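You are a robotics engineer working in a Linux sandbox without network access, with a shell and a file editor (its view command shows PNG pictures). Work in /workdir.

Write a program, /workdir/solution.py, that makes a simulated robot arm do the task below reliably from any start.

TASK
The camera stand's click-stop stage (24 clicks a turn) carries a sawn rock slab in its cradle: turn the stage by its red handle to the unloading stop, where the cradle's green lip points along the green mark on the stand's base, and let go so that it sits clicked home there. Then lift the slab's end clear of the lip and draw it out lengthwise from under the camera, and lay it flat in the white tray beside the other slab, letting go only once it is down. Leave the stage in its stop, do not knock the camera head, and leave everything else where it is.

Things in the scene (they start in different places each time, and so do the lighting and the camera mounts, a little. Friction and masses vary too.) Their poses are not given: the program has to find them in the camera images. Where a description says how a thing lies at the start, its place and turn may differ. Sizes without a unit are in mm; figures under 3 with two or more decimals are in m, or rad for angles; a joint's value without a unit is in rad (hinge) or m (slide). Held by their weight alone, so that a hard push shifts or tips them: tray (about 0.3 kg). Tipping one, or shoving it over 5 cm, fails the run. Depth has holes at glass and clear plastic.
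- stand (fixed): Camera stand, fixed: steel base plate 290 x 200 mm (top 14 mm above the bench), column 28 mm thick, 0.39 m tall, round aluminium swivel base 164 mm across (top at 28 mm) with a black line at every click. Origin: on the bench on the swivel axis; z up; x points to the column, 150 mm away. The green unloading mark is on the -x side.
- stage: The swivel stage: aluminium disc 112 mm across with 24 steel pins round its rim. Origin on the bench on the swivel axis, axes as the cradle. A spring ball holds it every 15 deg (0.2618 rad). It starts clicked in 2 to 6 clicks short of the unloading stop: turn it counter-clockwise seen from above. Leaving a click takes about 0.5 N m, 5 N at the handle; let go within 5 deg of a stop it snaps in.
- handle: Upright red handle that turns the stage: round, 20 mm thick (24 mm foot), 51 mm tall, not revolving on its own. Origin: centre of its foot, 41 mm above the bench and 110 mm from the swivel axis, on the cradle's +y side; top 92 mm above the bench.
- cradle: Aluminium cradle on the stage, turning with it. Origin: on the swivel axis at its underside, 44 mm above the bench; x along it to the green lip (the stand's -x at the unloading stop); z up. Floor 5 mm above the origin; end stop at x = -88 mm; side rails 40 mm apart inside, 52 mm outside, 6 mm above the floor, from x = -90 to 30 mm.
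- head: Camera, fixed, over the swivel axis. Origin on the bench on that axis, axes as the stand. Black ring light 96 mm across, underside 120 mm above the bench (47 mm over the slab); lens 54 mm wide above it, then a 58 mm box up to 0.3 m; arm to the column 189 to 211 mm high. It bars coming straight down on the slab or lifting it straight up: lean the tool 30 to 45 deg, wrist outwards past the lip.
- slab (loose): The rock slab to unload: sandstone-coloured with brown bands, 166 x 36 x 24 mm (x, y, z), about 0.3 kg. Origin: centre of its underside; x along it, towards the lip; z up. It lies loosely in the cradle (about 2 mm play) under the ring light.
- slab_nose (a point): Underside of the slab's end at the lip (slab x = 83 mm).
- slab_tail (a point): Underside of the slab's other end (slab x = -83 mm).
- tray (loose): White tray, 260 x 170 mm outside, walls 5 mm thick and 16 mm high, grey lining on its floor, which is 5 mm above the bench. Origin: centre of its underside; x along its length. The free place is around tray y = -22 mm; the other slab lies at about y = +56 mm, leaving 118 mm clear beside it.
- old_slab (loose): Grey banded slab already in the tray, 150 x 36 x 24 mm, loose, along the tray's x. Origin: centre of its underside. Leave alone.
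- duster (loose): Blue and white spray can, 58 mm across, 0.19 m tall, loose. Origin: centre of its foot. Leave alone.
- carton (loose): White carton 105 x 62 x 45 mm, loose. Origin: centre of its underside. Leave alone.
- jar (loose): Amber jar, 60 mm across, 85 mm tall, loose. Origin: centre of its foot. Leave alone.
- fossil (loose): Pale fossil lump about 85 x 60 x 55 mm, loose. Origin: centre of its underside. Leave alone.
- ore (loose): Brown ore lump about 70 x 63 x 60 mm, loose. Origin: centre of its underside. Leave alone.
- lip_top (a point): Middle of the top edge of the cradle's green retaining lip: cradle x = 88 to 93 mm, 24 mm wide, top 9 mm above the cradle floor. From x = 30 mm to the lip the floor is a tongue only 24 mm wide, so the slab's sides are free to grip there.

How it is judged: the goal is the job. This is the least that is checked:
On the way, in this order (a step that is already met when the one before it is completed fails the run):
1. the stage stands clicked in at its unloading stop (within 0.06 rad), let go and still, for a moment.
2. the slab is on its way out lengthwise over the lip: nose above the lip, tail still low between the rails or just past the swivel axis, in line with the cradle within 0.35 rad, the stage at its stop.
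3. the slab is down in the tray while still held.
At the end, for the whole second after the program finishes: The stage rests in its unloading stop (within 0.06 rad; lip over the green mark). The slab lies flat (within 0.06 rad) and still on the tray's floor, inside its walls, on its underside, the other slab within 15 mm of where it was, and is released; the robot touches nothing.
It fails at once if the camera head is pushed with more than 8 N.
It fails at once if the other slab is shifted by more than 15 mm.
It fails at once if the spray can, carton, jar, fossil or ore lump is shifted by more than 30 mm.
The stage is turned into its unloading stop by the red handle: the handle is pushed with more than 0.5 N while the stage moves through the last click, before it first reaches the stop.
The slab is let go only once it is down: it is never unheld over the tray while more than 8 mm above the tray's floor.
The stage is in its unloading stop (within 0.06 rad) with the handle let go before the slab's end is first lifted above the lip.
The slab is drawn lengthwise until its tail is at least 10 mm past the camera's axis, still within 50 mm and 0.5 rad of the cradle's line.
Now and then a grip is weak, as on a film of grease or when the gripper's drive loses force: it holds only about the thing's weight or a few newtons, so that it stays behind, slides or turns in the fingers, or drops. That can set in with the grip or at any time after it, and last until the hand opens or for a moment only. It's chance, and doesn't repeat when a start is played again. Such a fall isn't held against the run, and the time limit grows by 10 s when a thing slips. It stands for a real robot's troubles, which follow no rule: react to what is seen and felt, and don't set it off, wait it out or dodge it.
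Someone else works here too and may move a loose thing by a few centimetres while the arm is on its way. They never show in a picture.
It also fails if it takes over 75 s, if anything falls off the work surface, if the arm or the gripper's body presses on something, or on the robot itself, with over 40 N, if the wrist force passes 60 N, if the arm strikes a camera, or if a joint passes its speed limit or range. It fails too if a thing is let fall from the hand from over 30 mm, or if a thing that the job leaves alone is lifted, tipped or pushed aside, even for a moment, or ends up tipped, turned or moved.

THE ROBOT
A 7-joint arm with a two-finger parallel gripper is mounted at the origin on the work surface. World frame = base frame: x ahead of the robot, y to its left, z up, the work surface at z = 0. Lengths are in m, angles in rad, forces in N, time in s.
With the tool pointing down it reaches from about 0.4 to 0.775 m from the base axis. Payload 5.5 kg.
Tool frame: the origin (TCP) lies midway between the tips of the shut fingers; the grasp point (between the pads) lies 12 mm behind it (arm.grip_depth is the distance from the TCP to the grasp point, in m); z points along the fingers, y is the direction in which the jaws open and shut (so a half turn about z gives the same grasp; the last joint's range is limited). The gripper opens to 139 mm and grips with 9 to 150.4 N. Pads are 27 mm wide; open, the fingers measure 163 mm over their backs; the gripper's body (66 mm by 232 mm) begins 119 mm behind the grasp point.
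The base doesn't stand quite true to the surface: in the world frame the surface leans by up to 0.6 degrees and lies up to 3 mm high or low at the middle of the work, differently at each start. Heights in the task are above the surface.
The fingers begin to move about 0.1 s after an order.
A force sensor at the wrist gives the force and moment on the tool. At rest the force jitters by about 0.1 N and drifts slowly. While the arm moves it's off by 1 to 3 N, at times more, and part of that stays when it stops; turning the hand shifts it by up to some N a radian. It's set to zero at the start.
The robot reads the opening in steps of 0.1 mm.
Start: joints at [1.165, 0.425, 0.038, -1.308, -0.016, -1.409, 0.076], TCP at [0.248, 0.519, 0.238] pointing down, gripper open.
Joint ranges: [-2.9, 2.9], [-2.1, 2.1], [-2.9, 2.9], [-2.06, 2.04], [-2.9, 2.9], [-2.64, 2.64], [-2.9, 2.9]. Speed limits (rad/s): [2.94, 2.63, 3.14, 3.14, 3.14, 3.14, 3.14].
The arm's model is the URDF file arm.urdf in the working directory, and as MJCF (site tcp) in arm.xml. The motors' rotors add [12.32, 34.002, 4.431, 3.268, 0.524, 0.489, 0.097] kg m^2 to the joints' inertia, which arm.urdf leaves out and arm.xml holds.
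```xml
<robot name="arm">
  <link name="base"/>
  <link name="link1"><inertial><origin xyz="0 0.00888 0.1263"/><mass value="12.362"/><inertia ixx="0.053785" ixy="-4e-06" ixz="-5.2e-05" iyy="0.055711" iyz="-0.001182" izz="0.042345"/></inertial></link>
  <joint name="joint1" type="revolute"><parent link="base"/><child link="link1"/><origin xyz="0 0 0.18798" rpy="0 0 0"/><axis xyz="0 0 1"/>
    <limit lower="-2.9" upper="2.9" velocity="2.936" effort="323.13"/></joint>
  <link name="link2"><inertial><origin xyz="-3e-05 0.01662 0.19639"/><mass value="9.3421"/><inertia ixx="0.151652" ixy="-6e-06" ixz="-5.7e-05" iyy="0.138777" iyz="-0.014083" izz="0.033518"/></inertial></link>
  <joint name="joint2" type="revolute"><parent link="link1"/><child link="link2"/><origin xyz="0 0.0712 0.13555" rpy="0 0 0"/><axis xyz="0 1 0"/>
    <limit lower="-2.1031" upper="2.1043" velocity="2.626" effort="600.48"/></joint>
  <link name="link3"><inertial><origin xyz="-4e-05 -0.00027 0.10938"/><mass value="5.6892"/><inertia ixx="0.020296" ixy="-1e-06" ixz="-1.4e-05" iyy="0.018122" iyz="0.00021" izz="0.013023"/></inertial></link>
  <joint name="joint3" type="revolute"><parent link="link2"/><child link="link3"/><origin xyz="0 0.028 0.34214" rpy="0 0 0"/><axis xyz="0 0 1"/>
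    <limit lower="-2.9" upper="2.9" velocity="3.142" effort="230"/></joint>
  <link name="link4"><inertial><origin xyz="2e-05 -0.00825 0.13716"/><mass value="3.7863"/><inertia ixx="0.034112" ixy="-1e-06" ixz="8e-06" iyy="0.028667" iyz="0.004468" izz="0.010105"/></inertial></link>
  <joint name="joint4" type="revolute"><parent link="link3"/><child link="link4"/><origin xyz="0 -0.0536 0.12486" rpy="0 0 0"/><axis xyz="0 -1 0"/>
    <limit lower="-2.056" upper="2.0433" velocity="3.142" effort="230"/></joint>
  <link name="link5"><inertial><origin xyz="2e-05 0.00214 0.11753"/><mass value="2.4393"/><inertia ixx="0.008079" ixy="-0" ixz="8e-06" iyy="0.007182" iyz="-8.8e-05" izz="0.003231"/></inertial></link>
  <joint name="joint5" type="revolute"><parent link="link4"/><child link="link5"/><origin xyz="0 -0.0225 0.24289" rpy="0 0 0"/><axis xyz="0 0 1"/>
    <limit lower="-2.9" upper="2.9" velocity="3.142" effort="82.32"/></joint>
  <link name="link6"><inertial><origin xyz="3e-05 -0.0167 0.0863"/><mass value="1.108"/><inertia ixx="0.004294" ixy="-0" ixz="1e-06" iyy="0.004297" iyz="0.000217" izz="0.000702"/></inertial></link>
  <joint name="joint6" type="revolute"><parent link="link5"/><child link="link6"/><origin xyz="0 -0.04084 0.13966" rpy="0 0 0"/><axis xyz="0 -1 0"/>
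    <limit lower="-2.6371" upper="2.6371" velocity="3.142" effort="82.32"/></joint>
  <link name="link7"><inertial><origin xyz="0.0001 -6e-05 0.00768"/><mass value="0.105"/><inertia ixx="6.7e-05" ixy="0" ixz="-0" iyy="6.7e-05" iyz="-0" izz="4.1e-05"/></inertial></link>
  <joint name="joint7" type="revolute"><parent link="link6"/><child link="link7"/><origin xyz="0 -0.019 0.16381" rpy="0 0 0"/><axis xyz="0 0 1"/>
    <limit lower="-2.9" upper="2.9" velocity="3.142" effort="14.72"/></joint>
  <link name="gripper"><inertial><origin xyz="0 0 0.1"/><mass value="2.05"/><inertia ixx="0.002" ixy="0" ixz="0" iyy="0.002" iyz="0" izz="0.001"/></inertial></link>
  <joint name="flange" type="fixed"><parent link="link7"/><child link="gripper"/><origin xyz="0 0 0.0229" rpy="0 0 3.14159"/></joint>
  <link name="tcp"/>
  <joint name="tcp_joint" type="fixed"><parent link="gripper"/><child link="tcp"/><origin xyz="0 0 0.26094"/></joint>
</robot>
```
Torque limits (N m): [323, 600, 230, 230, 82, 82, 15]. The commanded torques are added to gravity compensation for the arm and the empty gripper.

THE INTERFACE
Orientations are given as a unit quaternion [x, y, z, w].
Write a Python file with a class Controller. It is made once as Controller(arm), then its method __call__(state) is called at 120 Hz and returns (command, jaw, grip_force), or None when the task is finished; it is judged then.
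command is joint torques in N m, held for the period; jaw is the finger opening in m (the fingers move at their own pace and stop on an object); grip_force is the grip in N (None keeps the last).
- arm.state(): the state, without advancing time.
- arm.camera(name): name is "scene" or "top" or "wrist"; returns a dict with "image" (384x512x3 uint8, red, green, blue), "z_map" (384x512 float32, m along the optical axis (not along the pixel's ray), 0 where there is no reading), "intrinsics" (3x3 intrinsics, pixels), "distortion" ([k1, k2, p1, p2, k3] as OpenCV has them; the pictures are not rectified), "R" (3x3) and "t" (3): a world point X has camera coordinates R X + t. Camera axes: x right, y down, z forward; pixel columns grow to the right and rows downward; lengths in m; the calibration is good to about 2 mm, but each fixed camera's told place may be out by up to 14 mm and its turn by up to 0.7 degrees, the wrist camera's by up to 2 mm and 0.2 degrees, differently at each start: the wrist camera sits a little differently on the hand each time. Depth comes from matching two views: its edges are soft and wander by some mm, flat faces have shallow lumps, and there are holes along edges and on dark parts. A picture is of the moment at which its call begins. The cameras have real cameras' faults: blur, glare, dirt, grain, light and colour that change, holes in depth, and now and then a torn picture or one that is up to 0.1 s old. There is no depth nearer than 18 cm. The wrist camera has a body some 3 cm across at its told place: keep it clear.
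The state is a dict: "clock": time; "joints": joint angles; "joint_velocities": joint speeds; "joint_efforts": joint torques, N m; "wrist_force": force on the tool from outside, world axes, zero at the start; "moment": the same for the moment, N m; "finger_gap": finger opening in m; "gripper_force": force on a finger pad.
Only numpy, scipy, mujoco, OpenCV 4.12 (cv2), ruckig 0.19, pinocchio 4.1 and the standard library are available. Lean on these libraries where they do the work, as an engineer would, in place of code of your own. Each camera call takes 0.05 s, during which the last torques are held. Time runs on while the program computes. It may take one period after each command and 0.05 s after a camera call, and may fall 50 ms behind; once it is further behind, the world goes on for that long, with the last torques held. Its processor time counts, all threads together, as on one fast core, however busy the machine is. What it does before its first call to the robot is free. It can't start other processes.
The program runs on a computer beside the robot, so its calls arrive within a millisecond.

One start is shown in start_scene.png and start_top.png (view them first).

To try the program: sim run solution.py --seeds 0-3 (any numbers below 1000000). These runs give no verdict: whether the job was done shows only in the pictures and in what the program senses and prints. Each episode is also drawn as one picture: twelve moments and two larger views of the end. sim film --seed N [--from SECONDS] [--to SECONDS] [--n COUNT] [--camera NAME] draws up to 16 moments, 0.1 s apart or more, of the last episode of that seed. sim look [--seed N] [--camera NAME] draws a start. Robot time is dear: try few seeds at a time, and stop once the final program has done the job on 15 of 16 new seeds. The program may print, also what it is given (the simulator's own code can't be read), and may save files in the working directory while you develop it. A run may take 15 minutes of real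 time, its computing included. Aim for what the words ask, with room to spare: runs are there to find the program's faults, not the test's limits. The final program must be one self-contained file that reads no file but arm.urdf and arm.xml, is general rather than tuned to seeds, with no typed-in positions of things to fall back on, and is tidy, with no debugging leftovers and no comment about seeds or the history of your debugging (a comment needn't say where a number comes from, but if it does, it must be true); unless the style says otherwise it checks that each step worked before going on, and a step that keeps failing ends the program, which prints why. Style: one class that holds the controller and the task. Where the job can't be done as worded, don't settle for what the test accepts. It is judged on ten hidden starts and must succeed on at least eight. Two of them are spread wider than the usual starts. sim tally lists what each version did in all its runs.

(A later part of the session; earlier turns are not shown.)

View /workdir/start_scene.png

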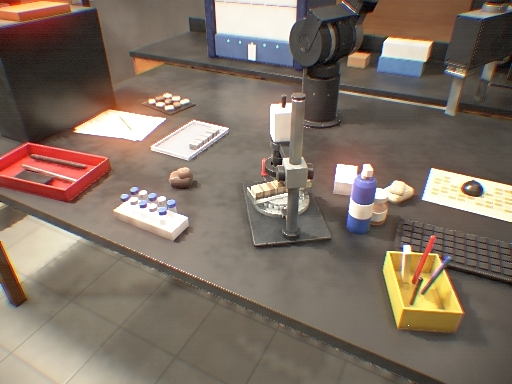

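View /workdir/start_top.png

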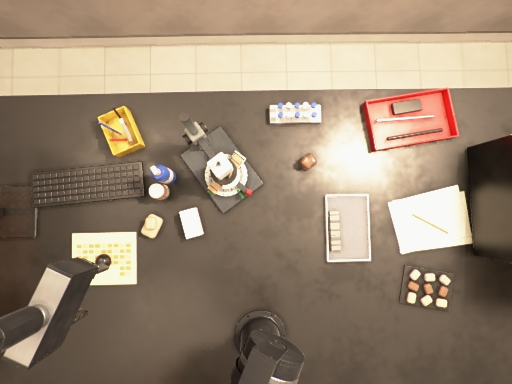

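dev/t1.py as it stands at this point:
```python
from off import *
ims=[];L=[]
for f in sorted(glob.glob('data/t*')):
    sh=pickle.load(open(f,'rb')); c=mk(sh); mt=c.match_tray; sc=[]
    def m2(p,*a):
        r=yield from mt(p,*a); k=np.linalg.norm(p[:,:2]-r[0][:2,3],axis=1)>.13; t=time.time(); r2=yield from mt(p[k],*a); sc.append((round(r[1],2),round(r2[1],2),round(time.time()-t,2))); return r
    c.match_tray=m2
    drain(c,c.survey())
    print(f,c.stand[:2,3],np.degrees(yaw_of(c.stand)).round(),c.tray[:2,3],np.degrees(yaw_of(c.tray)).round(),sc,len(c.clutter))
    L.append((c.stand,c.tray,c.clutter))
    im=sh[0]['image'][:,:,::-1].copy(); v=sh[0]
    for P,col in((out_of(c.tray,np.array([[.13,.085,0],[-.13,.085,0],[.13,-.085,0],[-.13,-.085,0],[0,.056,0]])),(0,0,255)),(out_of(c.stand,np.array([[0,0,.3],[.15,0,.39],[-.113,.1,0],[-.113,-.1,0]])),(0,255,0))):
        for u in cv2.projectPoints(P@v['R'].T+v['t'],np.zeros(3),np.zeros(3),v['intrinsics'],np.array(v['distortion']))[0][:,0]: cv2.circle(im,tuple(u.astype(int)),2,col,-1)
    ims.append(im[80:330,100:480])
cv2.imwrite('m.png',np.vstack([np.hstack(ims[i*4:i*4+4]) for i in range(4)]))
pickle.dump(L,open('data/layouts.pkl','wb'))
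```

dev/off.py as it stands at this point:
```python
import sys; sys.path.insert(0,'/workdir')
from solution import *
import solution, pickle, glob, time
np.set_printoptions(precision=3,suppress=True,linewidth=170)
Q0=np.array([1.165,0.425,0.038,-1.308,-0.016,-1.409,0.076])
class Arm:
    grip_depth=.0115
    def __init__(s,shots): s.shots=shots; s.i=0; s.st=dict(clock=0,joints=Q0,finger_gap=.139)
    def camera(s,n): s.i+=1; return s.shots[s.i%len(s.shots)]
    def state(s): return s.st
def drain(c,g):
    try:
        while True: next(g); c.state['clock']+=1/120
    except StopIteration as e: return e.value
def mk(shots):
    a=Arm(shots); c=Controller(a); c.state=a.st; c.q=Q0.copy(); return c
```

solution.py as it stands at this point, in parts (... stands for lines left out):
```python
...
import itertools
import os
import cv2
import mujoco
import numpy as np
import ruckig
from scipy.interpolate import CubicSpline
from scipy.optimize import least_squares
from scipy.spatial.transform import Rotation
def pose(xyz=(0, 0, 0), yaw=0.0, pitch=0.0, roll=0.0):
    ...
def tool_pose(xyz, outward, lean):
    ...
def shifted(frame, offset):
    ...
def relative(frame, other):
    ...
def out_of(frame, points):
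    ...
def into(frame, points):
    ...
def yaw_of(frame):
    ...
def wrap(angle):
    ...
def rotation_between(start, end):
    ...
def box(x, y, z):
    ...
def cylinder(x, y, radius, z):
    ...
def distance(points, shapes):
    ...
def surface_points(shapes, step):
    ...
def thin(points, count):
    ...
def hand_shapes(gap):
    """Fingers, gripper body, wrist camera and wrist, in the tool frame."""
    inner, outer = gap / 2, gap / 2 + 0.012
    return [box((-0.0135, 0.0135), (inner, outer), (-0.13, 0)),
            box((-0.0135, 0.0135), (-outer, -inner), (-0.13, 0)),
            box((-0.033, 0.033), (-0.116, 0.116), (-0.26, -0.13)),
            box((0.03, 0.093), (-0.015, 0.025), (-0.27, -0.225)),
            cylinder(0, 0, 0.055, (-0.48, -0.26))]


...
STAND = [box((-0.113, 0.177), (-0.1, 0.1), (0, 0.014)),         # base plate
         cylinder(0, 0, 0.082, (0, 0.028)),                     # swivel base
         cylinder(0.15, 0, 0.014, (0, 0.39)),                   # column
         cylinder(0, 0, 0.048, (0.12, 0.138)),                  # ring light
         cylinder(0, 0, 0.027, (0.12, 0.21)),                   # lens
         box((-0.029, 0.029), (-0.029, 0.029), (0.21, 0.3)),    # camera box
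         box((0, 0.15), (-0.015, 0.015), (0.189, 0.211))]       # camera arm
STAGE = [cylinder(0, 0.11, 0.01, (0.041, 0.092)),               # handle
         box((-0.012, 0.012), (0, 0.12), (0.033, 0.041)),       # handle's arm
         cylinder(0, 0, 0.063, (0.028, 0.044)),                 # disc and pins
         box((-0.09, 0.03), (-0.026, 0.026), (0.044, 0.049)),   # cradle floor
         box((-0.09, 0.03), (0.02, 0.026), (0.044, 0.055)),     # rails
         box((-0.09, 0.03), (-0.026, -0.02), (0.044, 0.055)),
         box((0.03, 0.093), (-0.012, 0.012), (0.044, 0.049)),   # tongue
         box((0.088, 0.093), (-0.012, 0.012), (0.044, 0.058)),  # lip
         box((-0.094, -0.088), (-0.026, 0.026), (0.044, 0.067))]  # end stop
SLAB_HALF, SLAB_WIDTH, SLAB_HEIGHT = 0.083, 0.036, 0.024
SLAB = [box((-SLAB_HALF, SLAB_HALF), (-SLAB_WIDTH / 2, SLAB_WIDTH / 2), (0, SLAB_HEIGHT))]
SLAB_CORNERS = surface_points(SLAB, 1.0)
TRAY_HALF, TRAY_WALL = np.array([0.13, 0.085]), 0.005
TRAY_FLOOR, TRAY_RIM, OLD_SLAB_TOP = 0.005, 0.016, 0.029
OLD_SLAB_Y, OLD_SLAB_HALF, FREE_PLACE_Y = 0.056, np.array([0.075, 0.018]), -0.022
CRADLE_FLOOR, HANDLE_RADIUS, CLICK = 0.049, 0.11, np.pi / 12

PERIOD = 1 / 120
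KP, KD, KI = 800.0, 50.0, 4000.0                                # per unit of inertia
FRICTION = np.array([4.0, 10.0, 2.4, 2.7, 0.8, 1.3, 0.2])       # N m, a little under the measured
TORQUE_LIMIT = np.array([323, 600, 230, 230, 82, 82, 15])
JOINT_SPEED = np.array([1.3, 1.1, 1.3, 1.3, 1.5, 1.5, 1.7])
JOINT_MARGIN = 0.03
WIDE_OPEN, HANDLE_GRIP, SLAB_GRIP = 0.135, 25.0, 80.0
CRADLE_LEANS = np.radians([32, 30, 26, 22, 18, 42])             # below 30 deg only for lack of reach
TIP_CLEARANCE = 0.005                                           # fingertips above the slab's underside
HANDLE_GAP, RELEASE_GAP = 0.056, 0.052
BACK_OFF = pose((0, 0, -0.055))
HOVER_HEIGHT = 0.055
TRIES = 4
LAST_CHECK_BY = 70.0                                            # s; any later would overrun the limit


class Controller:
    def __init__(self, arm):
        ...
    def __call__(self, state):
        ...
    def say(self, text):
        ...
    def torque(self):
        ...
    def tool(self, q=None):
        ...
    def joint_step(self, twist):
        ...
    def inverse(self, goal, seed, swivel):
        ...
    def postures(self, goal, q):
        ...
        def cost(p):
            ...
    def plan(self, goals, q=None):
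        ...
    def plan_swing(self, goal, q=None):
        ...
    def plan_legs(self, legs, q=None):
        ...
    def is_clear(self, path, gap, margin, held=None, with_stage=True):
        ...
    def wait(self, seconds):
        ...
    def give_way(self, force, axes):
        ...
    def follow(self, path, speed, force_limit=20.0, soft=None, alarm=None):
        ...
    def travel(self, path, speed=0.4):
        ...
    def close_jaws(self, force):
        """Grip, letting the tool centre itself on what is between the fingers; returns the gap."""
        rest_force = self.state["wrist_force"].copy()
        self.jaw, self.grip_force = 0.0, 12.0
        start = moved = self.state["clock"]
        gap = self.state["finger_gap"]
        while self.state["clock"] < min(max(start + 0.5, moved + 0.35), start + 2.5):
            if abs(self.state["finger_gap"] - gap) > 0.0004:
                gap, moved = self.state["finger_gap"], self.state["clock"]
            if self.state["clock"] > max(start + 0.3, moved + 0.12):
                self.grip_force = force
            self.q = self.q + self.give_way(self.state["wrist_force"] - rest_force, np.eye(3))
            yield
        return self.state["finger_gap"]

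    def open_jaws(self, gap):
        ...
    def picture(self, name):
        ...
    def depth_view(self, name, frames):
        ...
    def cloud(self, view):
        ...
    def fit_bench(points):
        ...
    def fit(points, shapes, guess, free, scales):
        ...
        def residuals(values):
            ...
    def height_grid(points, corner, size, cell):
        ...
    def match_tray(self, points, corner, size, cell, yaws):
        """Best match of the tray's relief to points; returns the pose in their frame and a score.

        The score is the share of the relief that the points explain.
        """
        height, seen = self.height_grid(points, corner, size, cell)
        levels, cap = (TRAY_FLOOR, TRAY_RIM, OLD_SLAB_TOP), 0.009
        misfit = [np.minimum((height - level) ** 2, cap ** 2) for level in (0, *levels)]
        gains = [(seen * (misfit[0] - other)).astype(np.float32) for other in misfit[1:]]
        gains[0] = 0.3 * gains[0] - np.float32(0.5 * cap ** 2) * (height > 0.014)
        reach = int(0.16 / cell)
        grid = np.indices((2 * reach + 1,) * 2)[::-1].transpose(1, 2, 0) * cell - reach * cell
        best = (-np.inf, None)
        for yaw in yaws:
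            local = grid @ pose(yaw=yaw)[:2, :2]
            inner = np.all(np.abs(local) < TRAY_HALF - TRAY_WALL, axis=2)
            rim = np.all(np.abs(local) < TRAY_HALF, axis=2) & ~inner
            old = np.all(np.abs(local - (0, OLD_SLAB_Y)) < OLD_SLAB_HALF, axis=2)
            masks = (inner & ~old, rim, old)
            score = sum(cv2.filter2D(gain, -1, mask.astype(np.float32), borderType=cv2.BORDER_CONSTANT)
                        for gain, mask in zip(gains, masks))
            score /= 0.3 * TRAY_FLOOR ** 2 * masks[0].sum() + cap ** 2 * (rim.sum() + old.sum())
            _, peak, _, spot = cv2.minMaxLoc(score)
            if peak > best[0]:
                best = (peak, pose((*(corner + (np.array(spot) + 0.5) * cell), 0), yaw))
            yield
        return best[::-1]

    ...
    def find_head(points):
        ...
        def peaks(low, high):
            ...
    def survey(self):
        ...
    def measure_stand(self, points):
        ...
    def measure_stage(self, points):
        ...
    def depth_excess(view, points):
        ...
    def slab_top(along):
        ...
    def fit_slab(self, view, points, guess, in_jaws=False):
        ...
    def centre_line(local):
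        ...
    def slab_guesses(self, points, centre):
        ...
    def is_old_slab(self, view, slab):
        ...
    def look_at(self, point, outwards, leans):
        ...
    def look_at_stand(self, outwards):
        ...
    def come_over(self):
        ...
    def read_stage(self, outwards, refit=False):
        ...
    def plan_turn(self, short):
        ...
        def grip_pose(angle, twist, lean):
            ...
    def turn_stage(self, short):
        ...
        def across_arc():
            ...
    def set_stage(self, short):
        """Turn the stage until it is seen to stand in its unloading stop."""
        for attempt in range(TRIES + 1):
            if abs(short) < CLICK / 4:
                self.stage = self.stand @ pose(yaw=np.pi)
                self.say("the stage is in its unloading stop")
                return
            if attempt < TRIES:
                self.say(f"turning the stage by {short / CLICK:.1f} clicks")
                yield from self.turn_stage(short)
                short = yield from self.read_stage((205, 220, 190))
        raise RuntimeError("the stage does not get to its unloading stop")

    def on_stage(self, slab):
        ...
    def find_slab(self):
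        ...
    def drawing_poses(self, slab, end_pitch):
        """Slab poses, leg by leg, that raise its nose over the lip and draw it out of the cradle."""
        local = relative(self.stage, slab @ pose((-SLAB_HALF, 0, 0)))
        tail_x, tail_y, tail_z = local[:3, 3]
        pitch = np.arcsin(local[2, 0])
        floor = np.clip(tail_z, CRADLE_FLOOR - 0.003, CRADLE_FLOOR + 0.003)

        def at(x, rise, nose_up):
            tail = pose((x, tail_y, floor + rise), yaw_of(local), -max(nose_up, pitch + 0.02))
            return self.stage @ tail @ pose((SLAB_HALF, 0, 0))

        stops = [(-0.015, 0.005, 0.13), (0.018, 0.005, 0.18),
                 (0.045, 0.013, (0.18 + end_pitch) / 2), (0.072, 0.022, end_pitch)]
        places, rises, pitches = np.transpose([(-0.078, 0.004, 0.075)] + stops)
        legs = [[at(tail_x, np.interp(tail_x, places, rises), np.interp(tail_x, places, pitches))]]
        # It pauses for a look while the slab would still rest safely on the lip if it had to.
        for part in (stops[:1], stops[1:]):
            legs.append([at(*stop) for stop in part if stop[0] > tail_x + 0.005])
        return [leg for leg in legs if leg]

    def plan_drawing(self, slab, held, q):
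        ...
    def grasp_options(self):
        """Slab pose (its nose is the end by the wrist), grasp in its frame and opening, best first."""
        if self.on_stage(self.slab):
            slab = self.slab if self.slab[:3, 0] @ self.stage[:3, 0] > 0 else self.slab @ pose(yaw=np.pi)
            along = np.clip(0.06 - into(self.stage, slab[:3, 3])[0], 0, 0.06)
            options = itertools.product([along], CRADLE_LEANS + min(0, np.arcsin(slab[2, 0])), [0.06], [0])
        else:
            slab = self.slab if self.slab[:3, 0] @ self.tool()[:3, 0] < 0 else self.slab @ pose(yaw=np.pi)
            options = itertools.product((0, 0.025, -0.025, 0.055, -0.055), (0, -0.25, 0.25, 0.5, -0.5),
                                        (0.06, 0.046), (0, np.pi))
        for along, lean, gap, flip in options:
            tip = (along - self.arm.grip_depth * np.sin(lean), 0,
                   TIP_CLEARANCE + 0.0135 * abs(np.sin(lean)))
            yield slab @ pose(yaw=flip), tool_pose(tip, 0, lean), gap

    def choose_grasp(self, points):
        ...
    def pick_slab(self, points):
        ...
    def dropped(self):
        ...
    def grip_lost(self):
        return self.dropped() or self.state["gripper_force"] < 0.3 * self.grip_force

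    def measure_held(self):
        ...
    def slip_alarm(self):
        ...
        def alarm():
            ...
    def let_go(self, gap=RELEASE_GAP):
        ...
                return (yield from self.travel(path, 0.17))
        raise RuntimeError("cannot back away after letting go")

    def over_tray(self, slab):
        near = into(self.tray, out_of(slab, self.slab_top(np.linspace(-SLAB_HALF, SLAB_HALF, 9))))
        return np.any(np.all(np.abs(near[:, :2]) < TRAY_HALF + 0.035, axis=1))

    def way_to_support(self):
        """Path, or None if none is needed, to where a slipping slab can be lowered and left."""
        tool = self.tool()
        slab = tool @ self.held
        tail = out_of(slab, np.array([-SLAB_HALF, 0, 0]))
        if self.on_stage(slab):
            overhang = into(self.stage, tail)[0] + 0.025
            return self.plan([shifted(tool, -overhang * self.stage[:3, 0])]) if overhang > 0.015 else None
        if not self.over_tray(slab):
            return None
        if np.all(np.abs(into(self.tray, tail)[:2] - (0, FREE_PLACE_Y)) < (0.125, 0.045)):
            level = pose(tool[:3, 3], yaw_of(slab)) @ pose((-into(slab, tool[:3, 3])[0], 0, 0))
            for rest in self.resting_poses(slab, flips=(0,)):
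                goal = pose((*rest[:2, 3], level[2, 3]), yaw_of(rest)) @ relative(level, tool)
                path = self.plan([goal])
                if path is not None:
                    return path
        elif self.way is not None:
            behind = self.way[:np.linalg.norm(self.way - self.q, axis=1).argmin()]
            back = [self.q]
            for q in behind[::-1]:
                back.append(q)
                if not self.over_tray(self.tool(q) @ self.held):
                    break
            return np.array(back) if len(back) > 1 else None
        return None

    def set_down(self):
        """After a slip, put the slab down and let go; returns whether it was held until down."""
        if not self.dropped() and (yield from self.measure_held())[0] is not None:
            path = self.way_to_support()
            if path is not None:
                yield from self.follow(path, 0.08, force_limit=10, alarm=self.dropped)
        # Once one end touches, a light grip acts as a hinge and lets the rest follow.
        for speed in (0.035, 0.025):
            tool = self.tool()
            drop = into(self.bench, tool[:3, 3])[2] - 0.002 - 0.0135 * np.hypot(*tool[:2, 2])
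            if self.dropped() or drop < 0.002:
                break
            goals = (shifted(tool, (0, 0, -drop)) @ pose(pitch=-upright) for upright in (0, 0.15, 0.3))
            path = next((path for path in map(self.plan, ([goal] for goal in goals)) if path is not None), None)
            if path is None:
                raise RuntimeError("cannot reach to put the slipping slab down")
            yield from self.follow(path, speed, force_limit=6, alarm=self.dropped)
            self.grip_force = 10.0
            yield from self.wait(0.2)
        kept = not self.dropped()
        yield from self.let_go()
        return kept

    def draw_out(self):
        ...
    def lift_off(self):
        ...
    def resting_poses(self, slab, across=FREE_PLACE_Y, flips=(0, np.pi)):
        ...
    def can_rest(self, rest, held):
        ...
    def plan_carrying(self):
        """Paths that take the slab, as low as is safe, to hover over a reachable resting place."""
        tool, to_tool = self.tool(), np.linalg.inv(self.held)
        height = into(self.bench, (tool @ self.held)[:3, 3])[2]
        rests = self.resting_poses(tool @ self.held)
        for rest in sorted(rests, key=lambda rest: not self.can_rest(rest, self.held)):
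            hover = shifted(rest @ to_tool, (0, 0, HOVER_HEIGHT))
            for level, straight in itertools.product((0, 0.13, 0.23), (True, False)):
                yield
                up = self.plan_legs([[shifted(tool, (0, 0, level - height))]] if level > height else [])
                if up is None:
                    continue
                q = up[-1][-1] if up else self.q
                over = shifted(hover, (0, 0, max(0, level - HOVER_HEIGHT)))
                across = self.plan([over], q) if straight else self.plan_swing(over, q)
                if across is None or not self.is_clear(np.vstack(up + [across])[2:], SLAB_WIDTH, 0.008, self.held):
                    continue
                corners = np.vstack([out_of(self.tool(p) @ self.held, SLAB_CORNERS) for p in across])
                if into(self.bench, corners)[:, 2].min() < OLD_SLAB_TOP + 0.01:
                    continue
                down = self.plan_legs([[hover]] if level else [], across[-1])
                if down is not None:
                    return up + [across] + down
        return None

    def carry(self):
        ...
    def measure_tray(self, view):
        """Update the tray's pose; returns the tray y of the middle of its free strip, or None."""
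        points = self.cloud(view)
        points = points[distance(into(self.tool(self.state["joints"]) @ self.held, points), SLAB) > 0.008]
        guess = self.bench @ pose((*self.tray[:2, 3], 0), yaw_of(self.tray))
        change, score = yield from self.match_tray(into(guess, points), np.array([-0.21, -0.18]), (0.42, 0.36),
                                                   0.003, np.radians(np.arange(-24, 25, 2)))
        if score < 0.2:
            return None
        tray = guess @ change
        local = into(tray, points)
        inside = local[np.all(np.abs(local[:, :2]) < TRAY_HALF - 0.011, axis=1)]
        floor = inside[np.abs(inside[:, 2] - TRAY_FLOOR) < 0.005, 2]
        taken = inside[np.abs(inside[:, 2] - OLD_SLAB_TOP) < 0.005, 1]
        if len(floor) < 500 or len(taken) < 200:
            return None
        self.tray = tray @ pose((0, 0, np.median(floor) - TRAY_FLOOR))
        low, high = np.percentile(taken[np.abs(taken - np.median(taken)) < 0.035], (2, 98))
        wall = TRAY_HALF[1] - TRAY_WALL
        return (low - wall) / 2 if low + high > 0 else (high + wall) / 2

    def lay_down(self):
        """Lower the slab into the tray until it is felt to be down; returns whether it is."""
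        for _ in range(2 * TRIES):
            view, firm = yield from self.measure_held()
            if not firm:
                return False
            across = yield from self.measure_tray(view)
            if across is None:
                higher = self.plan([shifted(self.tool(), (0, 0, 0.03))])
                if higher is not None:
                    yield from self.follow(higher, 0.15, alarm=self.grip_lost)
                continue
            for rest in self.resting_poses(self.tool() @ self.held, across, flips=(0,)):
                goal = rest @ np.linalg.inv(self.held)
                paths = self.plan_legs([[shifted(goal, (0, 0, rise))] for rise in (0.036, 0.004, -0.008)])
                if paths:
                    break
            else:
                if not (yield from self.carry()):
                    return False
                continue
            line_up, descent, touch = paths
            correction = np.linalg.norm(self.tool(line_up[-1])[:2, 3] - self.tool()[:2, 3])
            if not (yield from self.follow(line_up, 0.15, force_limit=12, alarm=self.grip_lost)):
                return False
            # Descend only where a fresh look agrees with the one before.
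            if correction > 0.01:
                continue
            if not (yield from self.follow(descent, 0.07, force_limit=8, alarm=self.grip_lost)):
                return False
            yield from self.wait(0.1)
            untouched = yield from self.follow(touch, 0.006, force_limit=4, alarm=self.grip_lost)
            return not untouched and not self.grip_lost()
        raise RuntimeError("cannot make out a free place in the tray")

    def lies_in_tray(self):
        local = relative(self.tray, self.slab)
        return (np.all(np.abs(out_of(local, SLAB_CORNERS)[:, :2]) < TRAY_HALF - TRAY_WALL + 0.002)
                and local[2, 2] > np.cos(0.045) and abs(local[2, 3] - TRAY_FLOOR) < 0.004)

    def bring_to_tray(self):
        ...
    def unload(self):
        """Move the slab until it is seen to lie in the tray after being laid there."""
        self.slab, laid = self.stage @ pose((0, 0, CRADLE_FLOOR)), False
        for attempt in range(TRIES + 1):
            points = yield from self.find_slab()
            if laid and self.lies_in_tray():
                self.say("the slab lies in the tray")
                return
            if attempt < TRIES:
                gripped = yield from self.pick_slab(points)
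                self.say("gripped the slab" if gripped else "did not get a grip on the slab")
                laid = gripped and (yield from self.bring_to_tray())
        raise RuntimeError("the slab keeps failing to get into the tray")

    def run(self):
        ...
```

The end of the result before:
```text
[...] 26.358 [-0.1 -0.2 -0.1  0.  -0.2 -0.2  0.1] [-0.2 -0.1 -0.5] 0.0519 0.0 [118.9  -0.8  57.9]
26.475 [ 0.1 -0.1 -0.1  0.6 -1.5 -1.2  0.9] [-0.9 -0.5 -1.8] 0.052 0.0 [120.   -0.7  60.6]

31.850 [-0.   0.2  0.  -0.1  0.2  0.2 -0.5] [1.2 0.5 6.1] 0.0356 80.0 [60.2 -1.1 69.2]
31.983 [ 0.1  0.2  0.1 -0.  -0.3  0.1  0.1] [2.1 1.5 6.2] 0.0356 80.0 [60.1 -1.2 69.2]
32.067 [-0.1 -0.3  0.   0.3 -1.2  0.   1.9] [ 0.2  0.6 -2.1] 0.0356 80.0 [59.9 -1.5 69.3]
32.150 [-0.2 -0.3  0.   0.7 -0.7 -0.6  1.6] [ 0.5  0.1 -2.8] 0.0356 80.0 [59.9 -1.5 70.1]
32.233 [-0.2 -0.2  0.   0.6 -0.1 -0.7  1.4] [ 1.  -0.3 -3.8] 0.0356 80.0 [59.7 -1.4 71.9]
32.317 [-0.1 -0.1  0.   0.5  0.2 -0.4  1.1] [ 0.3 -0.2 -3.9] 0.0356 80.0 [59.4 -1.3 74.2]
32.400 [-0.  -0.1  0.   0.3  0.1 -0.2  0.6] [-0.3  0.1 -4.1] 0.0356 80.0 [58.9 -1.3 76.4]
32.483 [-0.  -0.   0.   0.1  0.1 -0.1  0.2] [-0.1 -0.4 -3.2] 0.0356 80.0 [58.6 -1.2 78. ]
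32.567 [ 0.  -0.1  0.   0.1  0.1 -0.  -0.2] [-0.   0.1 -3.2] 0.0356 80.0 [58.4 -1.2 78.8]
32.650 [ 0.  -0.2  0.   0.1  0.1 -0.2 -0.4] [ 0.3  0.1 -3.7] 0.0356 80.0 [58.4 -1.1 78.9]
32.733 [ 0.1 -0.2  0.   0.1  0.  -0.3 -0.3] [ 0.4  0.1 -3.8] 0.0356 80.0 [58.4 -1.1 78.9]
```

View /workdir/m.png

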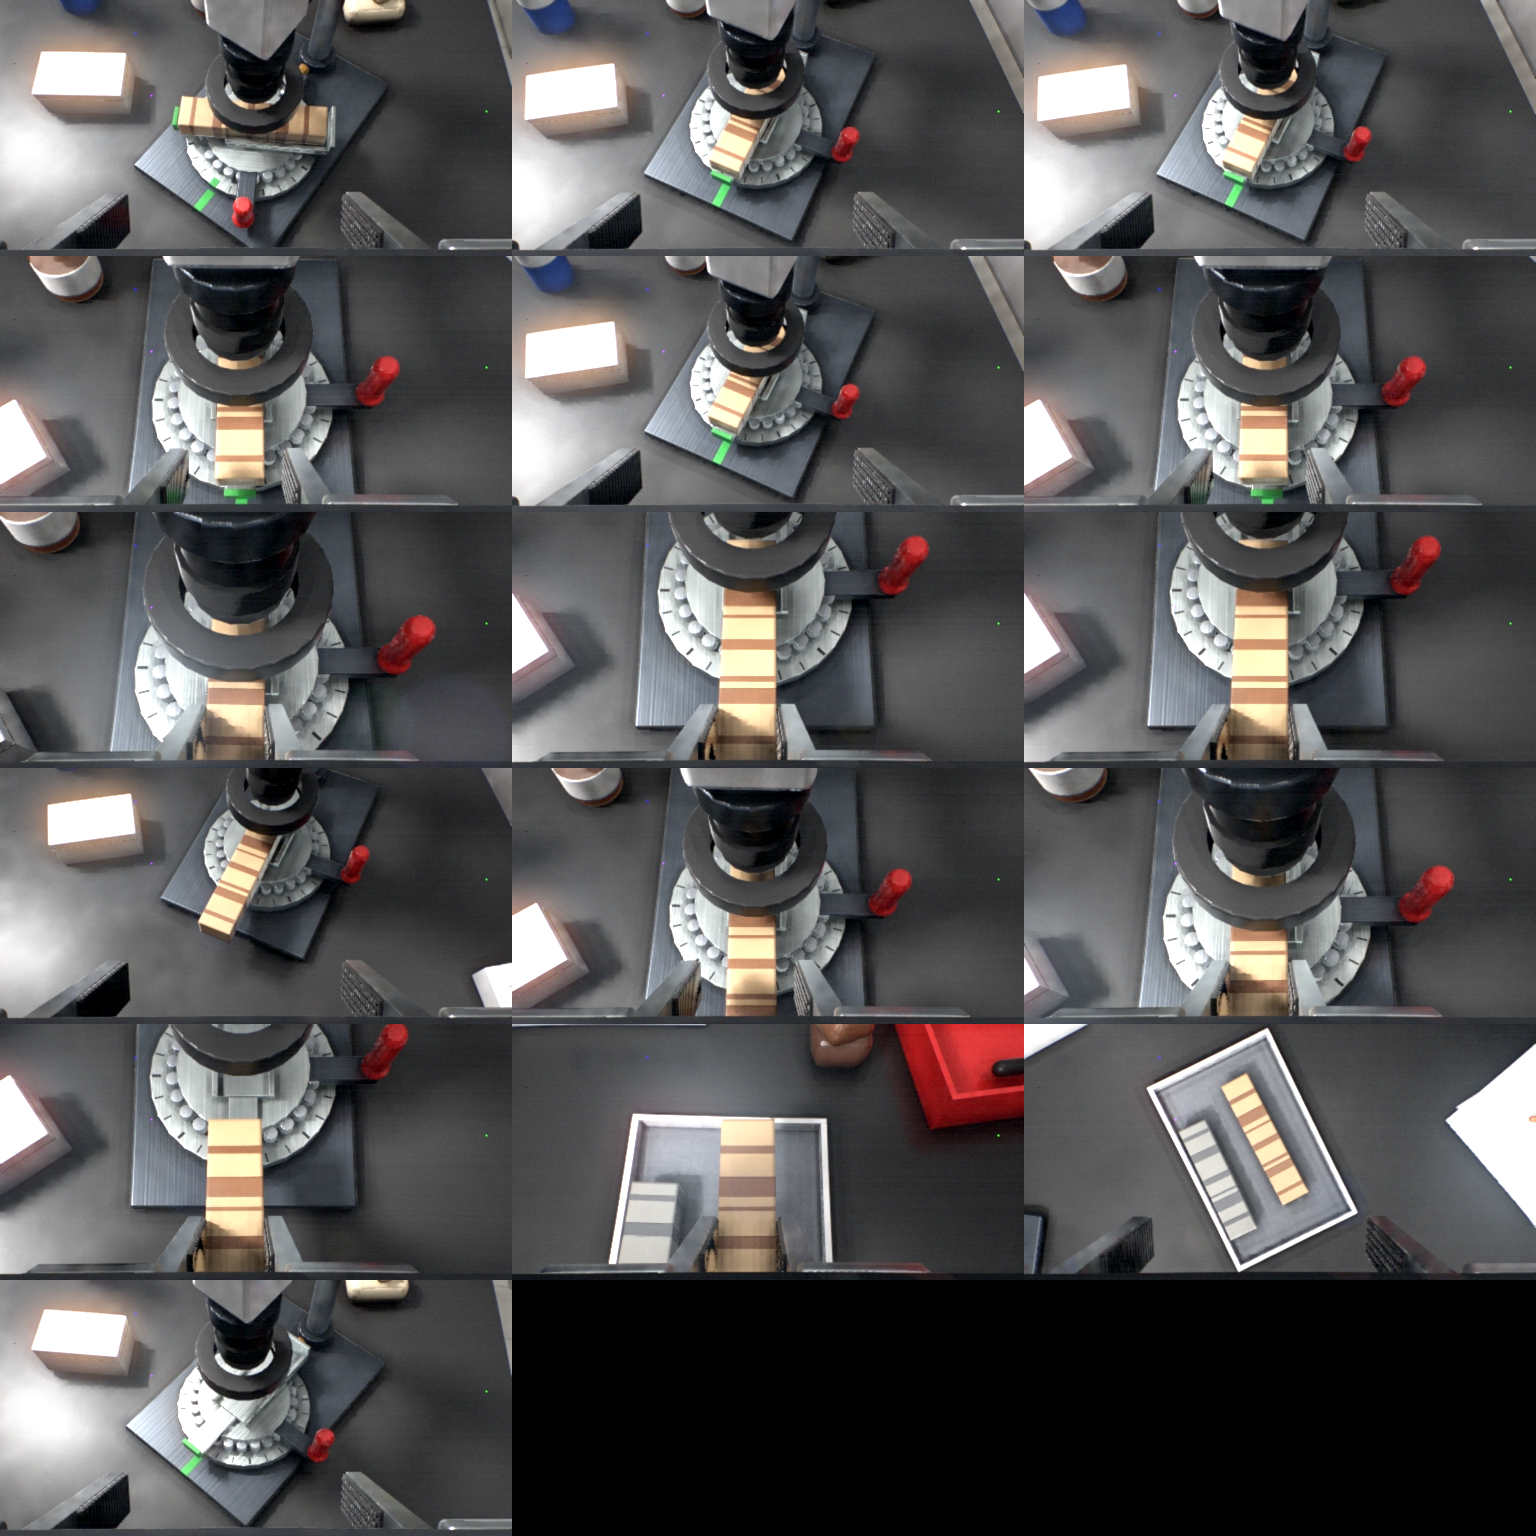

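```bash
cd /workdir; python - <<'E'
s=open('solution.py').read()
def rep(a,b):
    global s
    assert s.count(a)==1,a
    s=s.replace(a,b)
def section(a,b,t):
    global s
    i=s.index('    def '+a+'('); j=s.index('    def '+b+'(') if b else len(s)
    s=s[:i]+t.lstrip('\n')+('\n' if b else '')+s[j:]
rep("< 0.3 * self.grip_force","< 0.6 * self.grip_force")
rep("OLD_SLAB_Y, OLD_SLAB_HALF, FREE_PLACE_Y = 0.056, np.array([0.075, 0.018]), -0.022","OLD_SLAB_Y, FREE_PLACE_Y = 0.056, -0.022")
rep("CRADLE_FLOOR, HANDLE_RADIUS, CLICK = 0.049, 0.11, np.pi / 12","CRADLE_FLOOR, LIP_X, LIP_HEIGHT = 0.049, 0.088, 0.009\nHANDLE_RADIUS, CLICK = 0.11, np.pi / 12")
rep("old = np.all(np.abs(local - (0, OLD_SLAB_Y)) < OLD_SLAB_HALF, axis=2)","old = np.all(np.abs(local - (0, OLD_SLAB_Y)) < (0.11, 0.018), axis=2)  # anywhere in this strip")
section('way_to_support','draw_out','''
    def plan_upright(self, goal):
        """Path to a tool pose, with the tool leaning less if its reach demands it, or None."""
        for less in (0, 0.1, 0.2, 0.35):
            path = self.plan([goal @ pose(pitch=-less)])
            if path is not None:
                return path
        return None

    def way_to_support(self):
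        """Path, or None if none is needed, to where a slipping slab can be lowered and left."""
        tool = self.tool()
        slab = tool @ self.held
        tail = out_of(slab, SLAB_TAIL)
        if self.on_stage(slab):
            tail_x, tail_y, _ = into(self.stage, tail)
            if tail_x < -0.01:
                return None
            # Any further out, it would tip over the lip: push it back first.
            back = self.stage @ pose((-0.025, tail_y, CRADLE_FLOOR + 0.002), 0, -0.14) @ pose(-SLAB_TAIL)
            return self.plan_upright(back @ np.linalg.inv(self.held))
        if not self.over_tray(slab):
            return None
        if np.all(np.abs(into(self.tray, tail)[:2] - (0, FREE_PLACE_Y)) < (0.125, 0.045)):
            # Its tail is over the free place: bring the rest of it there too.
            level = pose(tool[:3, 3], yaw_of(slab)) @ pose((-into(slab, tool[:3, 3])[0], 0, 0))
            for rest in self.resting_poses(slab, flips=(0,)):
                path = self.plan([pose((*rest[:2, 3], level[2, 3]), yaw_of(rest)) @ relative(level, tool)])
                if path is not None:
                    return path
        elif self.way is not None:
            # It must not be left on the tray's wall or the other slab: go back the way it came.
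            back = [self.q]
            for q in self.way[:np.linalg.norm(self.way - self.q, axis=1).argmin()][::-1]:
                back.append(q)
                if not self.over_tray(self.tool(q) @ self.held):
                    break
            return np.array(back) if len(back) > 1 else None
        return None

    def height_to_fall(self):
        """How far the hand must sink for the slab to lie on the cradle or, failing that, the bench."""
        tool = self.tool()
        slab = tool @ self.held
        tip_x, _, tip_z = into(self.stage, tool[:3, 3])
        support = 0.0
        if self.on_stage(slab):
            tail_x = min(into(self.stage, out_of(slab, SLAB_TAIL))[0], 0.03)
            on_lip = tail_x + 2 * SLAB_HALF > LIP_X
            support = CRADLE_FLOOR + on_lip * LIP_HEIGHT * (tip_x - tail_x) / (LIP_X - tail_x)
        return tip_z - PAD_HALF * np.hypot(*tool[:2, 2]) - TIP_CLEARANCE - support

    def set_down(self):
        """After a slip, put the slab down and let go; returns whether it was held until down."""
        if not self.dropped() and (yield from self.measure_held())[0] is not None:
            path = self.way_to_support()
            if path is not None:
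                yield from self.follow(path, 0.08, force_limit=8, alarm=self.dropped)
        free_force = self.state["wrist_force"][2]
        for speed in (0.035, 0.025):
            drop = self.height_to_fall()
            if self.dropped() or drop < 0.003:
                break
            path = self.plan_upright(shifted(self.tool(), (0, 0, -drop)))
            if path is None:
                raise RuntimeError("cannot reach to put the slipping slab down")
            if (yield from self.follow(path, speed, force_limit=6, alarm=self.dropped)):
                break
            # If only one end touches, a light grip acts as a hinge and lets the rest follow.
            self.grip_force = LIGHT_GRIP
            yield from self.wait(0.25)
            if self.state["wrist_force"][2] - free_force > 6:
                break
        kept = not self.dropped()
        yield from self.let_go()
        return kept
''')
rep("SLAB_CORNERS = surface_points(SLAB, 1.0)","SLAB_CORNERS, SLAB_TAIL = surface_points(SLAB, 1.0), np.array([-SLAB_HALF, 0, 0])")
rep("slab @ pose((-SLAB_HALF, 0, 0))","slab @ pose(SLAB_TAIL)")
rep("tail @ pose((SLAB_HALF, 0, 0))","tail @ pose(-SLAB_TAIL)")
rep("WIDE_OPEN, HANDLE_GRIP, SLAB_GRIP = 0.135, 25.0, 80.0","LIGHT_GRIP, HANDLE_GRIP, SLAB_GRIP = 11.0, 25.0, 80.0")
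rep("HANDLE_GAP, RELEASE_GAP = 0.056, 0.052","WIDE_OPEN, HANDLE_GAP, RELEASE_GAP = 0.135, 0.056, 0.052\nPAD_HALF = 0.0135")
rep("self.jaw, self.grip_force = 0.0, 12.0","self.jaw, self.grip_force = 0.0, LIGHT_GRIP")
rep("TIP_CLEARANCE + 0.0135 * abs","TIP_CLEARANCE + PAD_HALF * abs")
s=s.replace("box((-0.0135, 0.0135)","box((-PAD_HALF, PAD_HALF)")
rep("hover = shifted(rest @ to_tool, (0, 0, HOVER_HEIGHT))","hover = rest @ pose((-0.015, 0, HOVER_HEIGHT)) @ to_tool")
rep('''        if len(floor) < 500 or len(taken) < 200:
''','''        end_wall = np.all(np.abs(np.abs(local) - (TRAY_HALF[0] - 0.003, 0, TRAY_RIM)) < (0.006, 0.07, 0.005), axis=1)
        if len(floor) < 500 or len(taken) < 200 or end_wall.sum() < 60:
''')
section('lay_down','lies_in_tray','''
    def lay_down(self):
        """Lower the slab into the tray until it is felt to be down; returns whether it is."""
        for _ in range(2 * TRIES):
            view, firm = yield from self.measure_held()
            if not firm:
                return False
            across = yield from self.measure_tray(view)
            slab = self.tool() @ self.held
            if across is None:
                step = (0, 0, 0.02) - 0.02 * slab[:3, 0]        # up and ahead, to see more of the tray
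            else:
                goals = (rest @ np.linalg.inv(self.held) for rest in self.resting_poses(slab, across, flips=(0,)))
                plans = (self.plan_legs([[shifted(goal, (0, 0, rise))] for rise in (0.038, 0.004, -0.008)])
                         for goal in goals)
                paths = next(filter(None, plans), None)
                if paths is None:
                    if not (yield from self.carry()):
                        return False
                    continue
                line_up, descent, touch = paths
                if ((yield from self.follow(line_up, 0.15, force_limit=10, alarm=self.grip_lost))
                        and (yield from self.follow(descent, 0.06, force_limit=6, alarm=self.grip_lost))):
                    yield from self.wait(0.1)
                    if not (yield from self.follow(touch, 0.006, force_limit=4, alarm=self.grip_lost)):
                        return not self.grip_lost()
                # The floor was not where it was seen: go back up and look again.
                step = (0, 0, slab[2, 3] - (self.tool() @ self.held)[2, 3] + 0.005)
            path = self.plan([shifted(self.tool(), step)])
            if self.grip_lost() or path is None:
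                return False
            yield from self.follow(path, 0.12, force_limit=40, alarm=self.grip_lost)
        raise RuntimeError("cannot find a free place in the tray")
''')
rep('''        for attempt in range(TRIES + 1):
            points = yield from self.find_slab()''','''        for attempt in range(SLAB_TRIES + 1):
            points = yield from self.find_slab()''')
rep('''            if attempt < TRIES:
                gripped''','''            if attempt < SLAB_TRIES:
                gripped''')
rep("TRIES = 4\n","TRIES, SLAB_TRIES = 4, 6\n")
open('solution.py','w').write(s)
E
python dev/t1.py | cut -c1-110
cat > dev/t3.py <<'E'
from off import *
for f in sorted(glob.glob('data/r*')):
    d=pickle.load(open(f,'rb'))
    for v in d['views']:
        if v['held'] is None: continue
        c=mk([]);c.state=dict(v['state']);c.held=v['held'];c.bench=d['bench'];c.q=c.state['joints']
        if np.linalg.norm((c.tool()@c.held)[:2,3]-d['tray'][:2,3])>.08: continue
        out=[]
        for off in ((0,0,0),(.04,.03,.2),(-.04,-.04,-.2)):
            c.tray=d['tray']@pose((*off[:2],0),off[2]); a=drain(c,c.measure_tray(v)); r=relative(d['tray'],c.tray); out.append((a and round(a,4),(r[:3,3]*1e3).round(1),round(yaw_of(r),2)))
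        print(f,*out)
E
python dev/t3.py | sed 's/np.float64//g;s/array//g'
```

```text
data/t0070.pkl [ 0.564 -0.086] 48.0 [ 0.529 -0.401] 16.0 [(0.38, 0.08, 0.35)] 350
data/t0420.pkl [0.63  0.165] 41.0 [ 0.517 -0.269] 0.0 [(0.38, 0.06, 0.34)] 378
data/t0895.pkl [0.594 0.124] 37.0 [ 0.469 -0.389] -8.0 [(0.33, 0.04, 0.35)] 382
data/t1550.pkl [0.581 0.021] 39.0 [ 0.601 -0.281] 16.0 [(0.35, 0.05, 0.36)] 432
data/t2409.pkl [ 0.586 -0.098] 45.0 [ 0.535 -0.467] 0.0 [(0.32, 0.04, 0.34)] 410
data/t2682.pkl [0.547 0.024] 37.0 [ 0.427 -0.473] 0.0 [(0.28, 0.08, 0.33)] 391
data/t2908.pkl [0.518 0.082] 44.0 [ 0.367 -0.305] 8.0 [(0.37, 0.06, 0.33)] 372
data/t3226.pkl [0.599 0.09 ] 44.0 [ 0.391 -0.239] 8.0 [(0.39, 0.09, 0.34)] 394
data/t3560.pkl [ 0.564 -0.052] 51.0 [ 0.523 -0.401] 8.0 [(0.42, 0.06, 0.35)] 387
data/t6112.pkl [0.5   0.122] 51.0 [ 0.529 -0.329] -8.0 [(0.37, 0.06, 0.34)] 366
data/t6540.pkl [0.533 0.103] 36.0 [ 0.499 -0.485] -8.0 [(0.44, 0.05, 0.34)] 383
data/t6860.pkl [0.602 0.156] 56.0 [ 0.571 -0.269] 0.0 [(0.39, 0.04, 0.34)] 389
data/t7250.pkl [0.568 0.1  ] 39.0 [ 0.547 -0.317] 0.0 [(0.41, 0.06, 0.36)] 482
data/t8199.pkl [0.602 0.061] 37.0 [ 0.499 -0.251] 8.0 [(0.32, 0.08, 0.33)] 361
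data/t8589.pkl [0.558 0.079] 42.0 [ 0.457 -0.275] -8.0 [(0.48, 0.05, 0.33)] 474
data/t9737.pkl [0.569 0.201] 40.0 [ 0.601 -0.335] 0.0 [(0.43, 0.1, 0.32)] 334
data/r2682.pkl ((-0.0206), ([-1.5, -1.5,  0. ]), (-0.0)) ((-0.0205), ([-1.1, -1.3,  0. ]), (-0.01)) ((-0.0208), ([-2.8, -0.1,  0. ]), (-0.03))
data/r6540.pkl ((-0.0215), ([-1.5,  1.5, -0. ]), (0.0)) ((-0.0204), ([ 1.8, -0.7, -0. ]), (0.03)) ((-0.0203), ([ 0.1, -0.7, -0. ]), (0.01))
data/r6540.pkl ((-0.0215), ([-1.5,  1.5,  0. ]), (0.0)) ((-0.0206), ([ 1.8, -0.7,  0. ]), (0.03)) ((-0.0204), ([ 0.1, -0.7,  0. ]), (0.01))
data/r6540.pkl ((-0.0215), ([-1.5,  1.5,  0. ]), (0.0)) ((-0.0203), ([-1.1, -1.3, -0. ]), (0.03)) ((-0.0204), ([ 0.1, -0.7, -0. ]), (0.01))
data/r6860.pkl ((-0.0206), ([-1.5, -1.5, -0. ]), (0.0)) ((-0.0206), ([-1.1, -1.3, -0. ]), (-0.01)) ((-0.0209), ([-2.8, -0.1, -0. ]), (-0.03))
```

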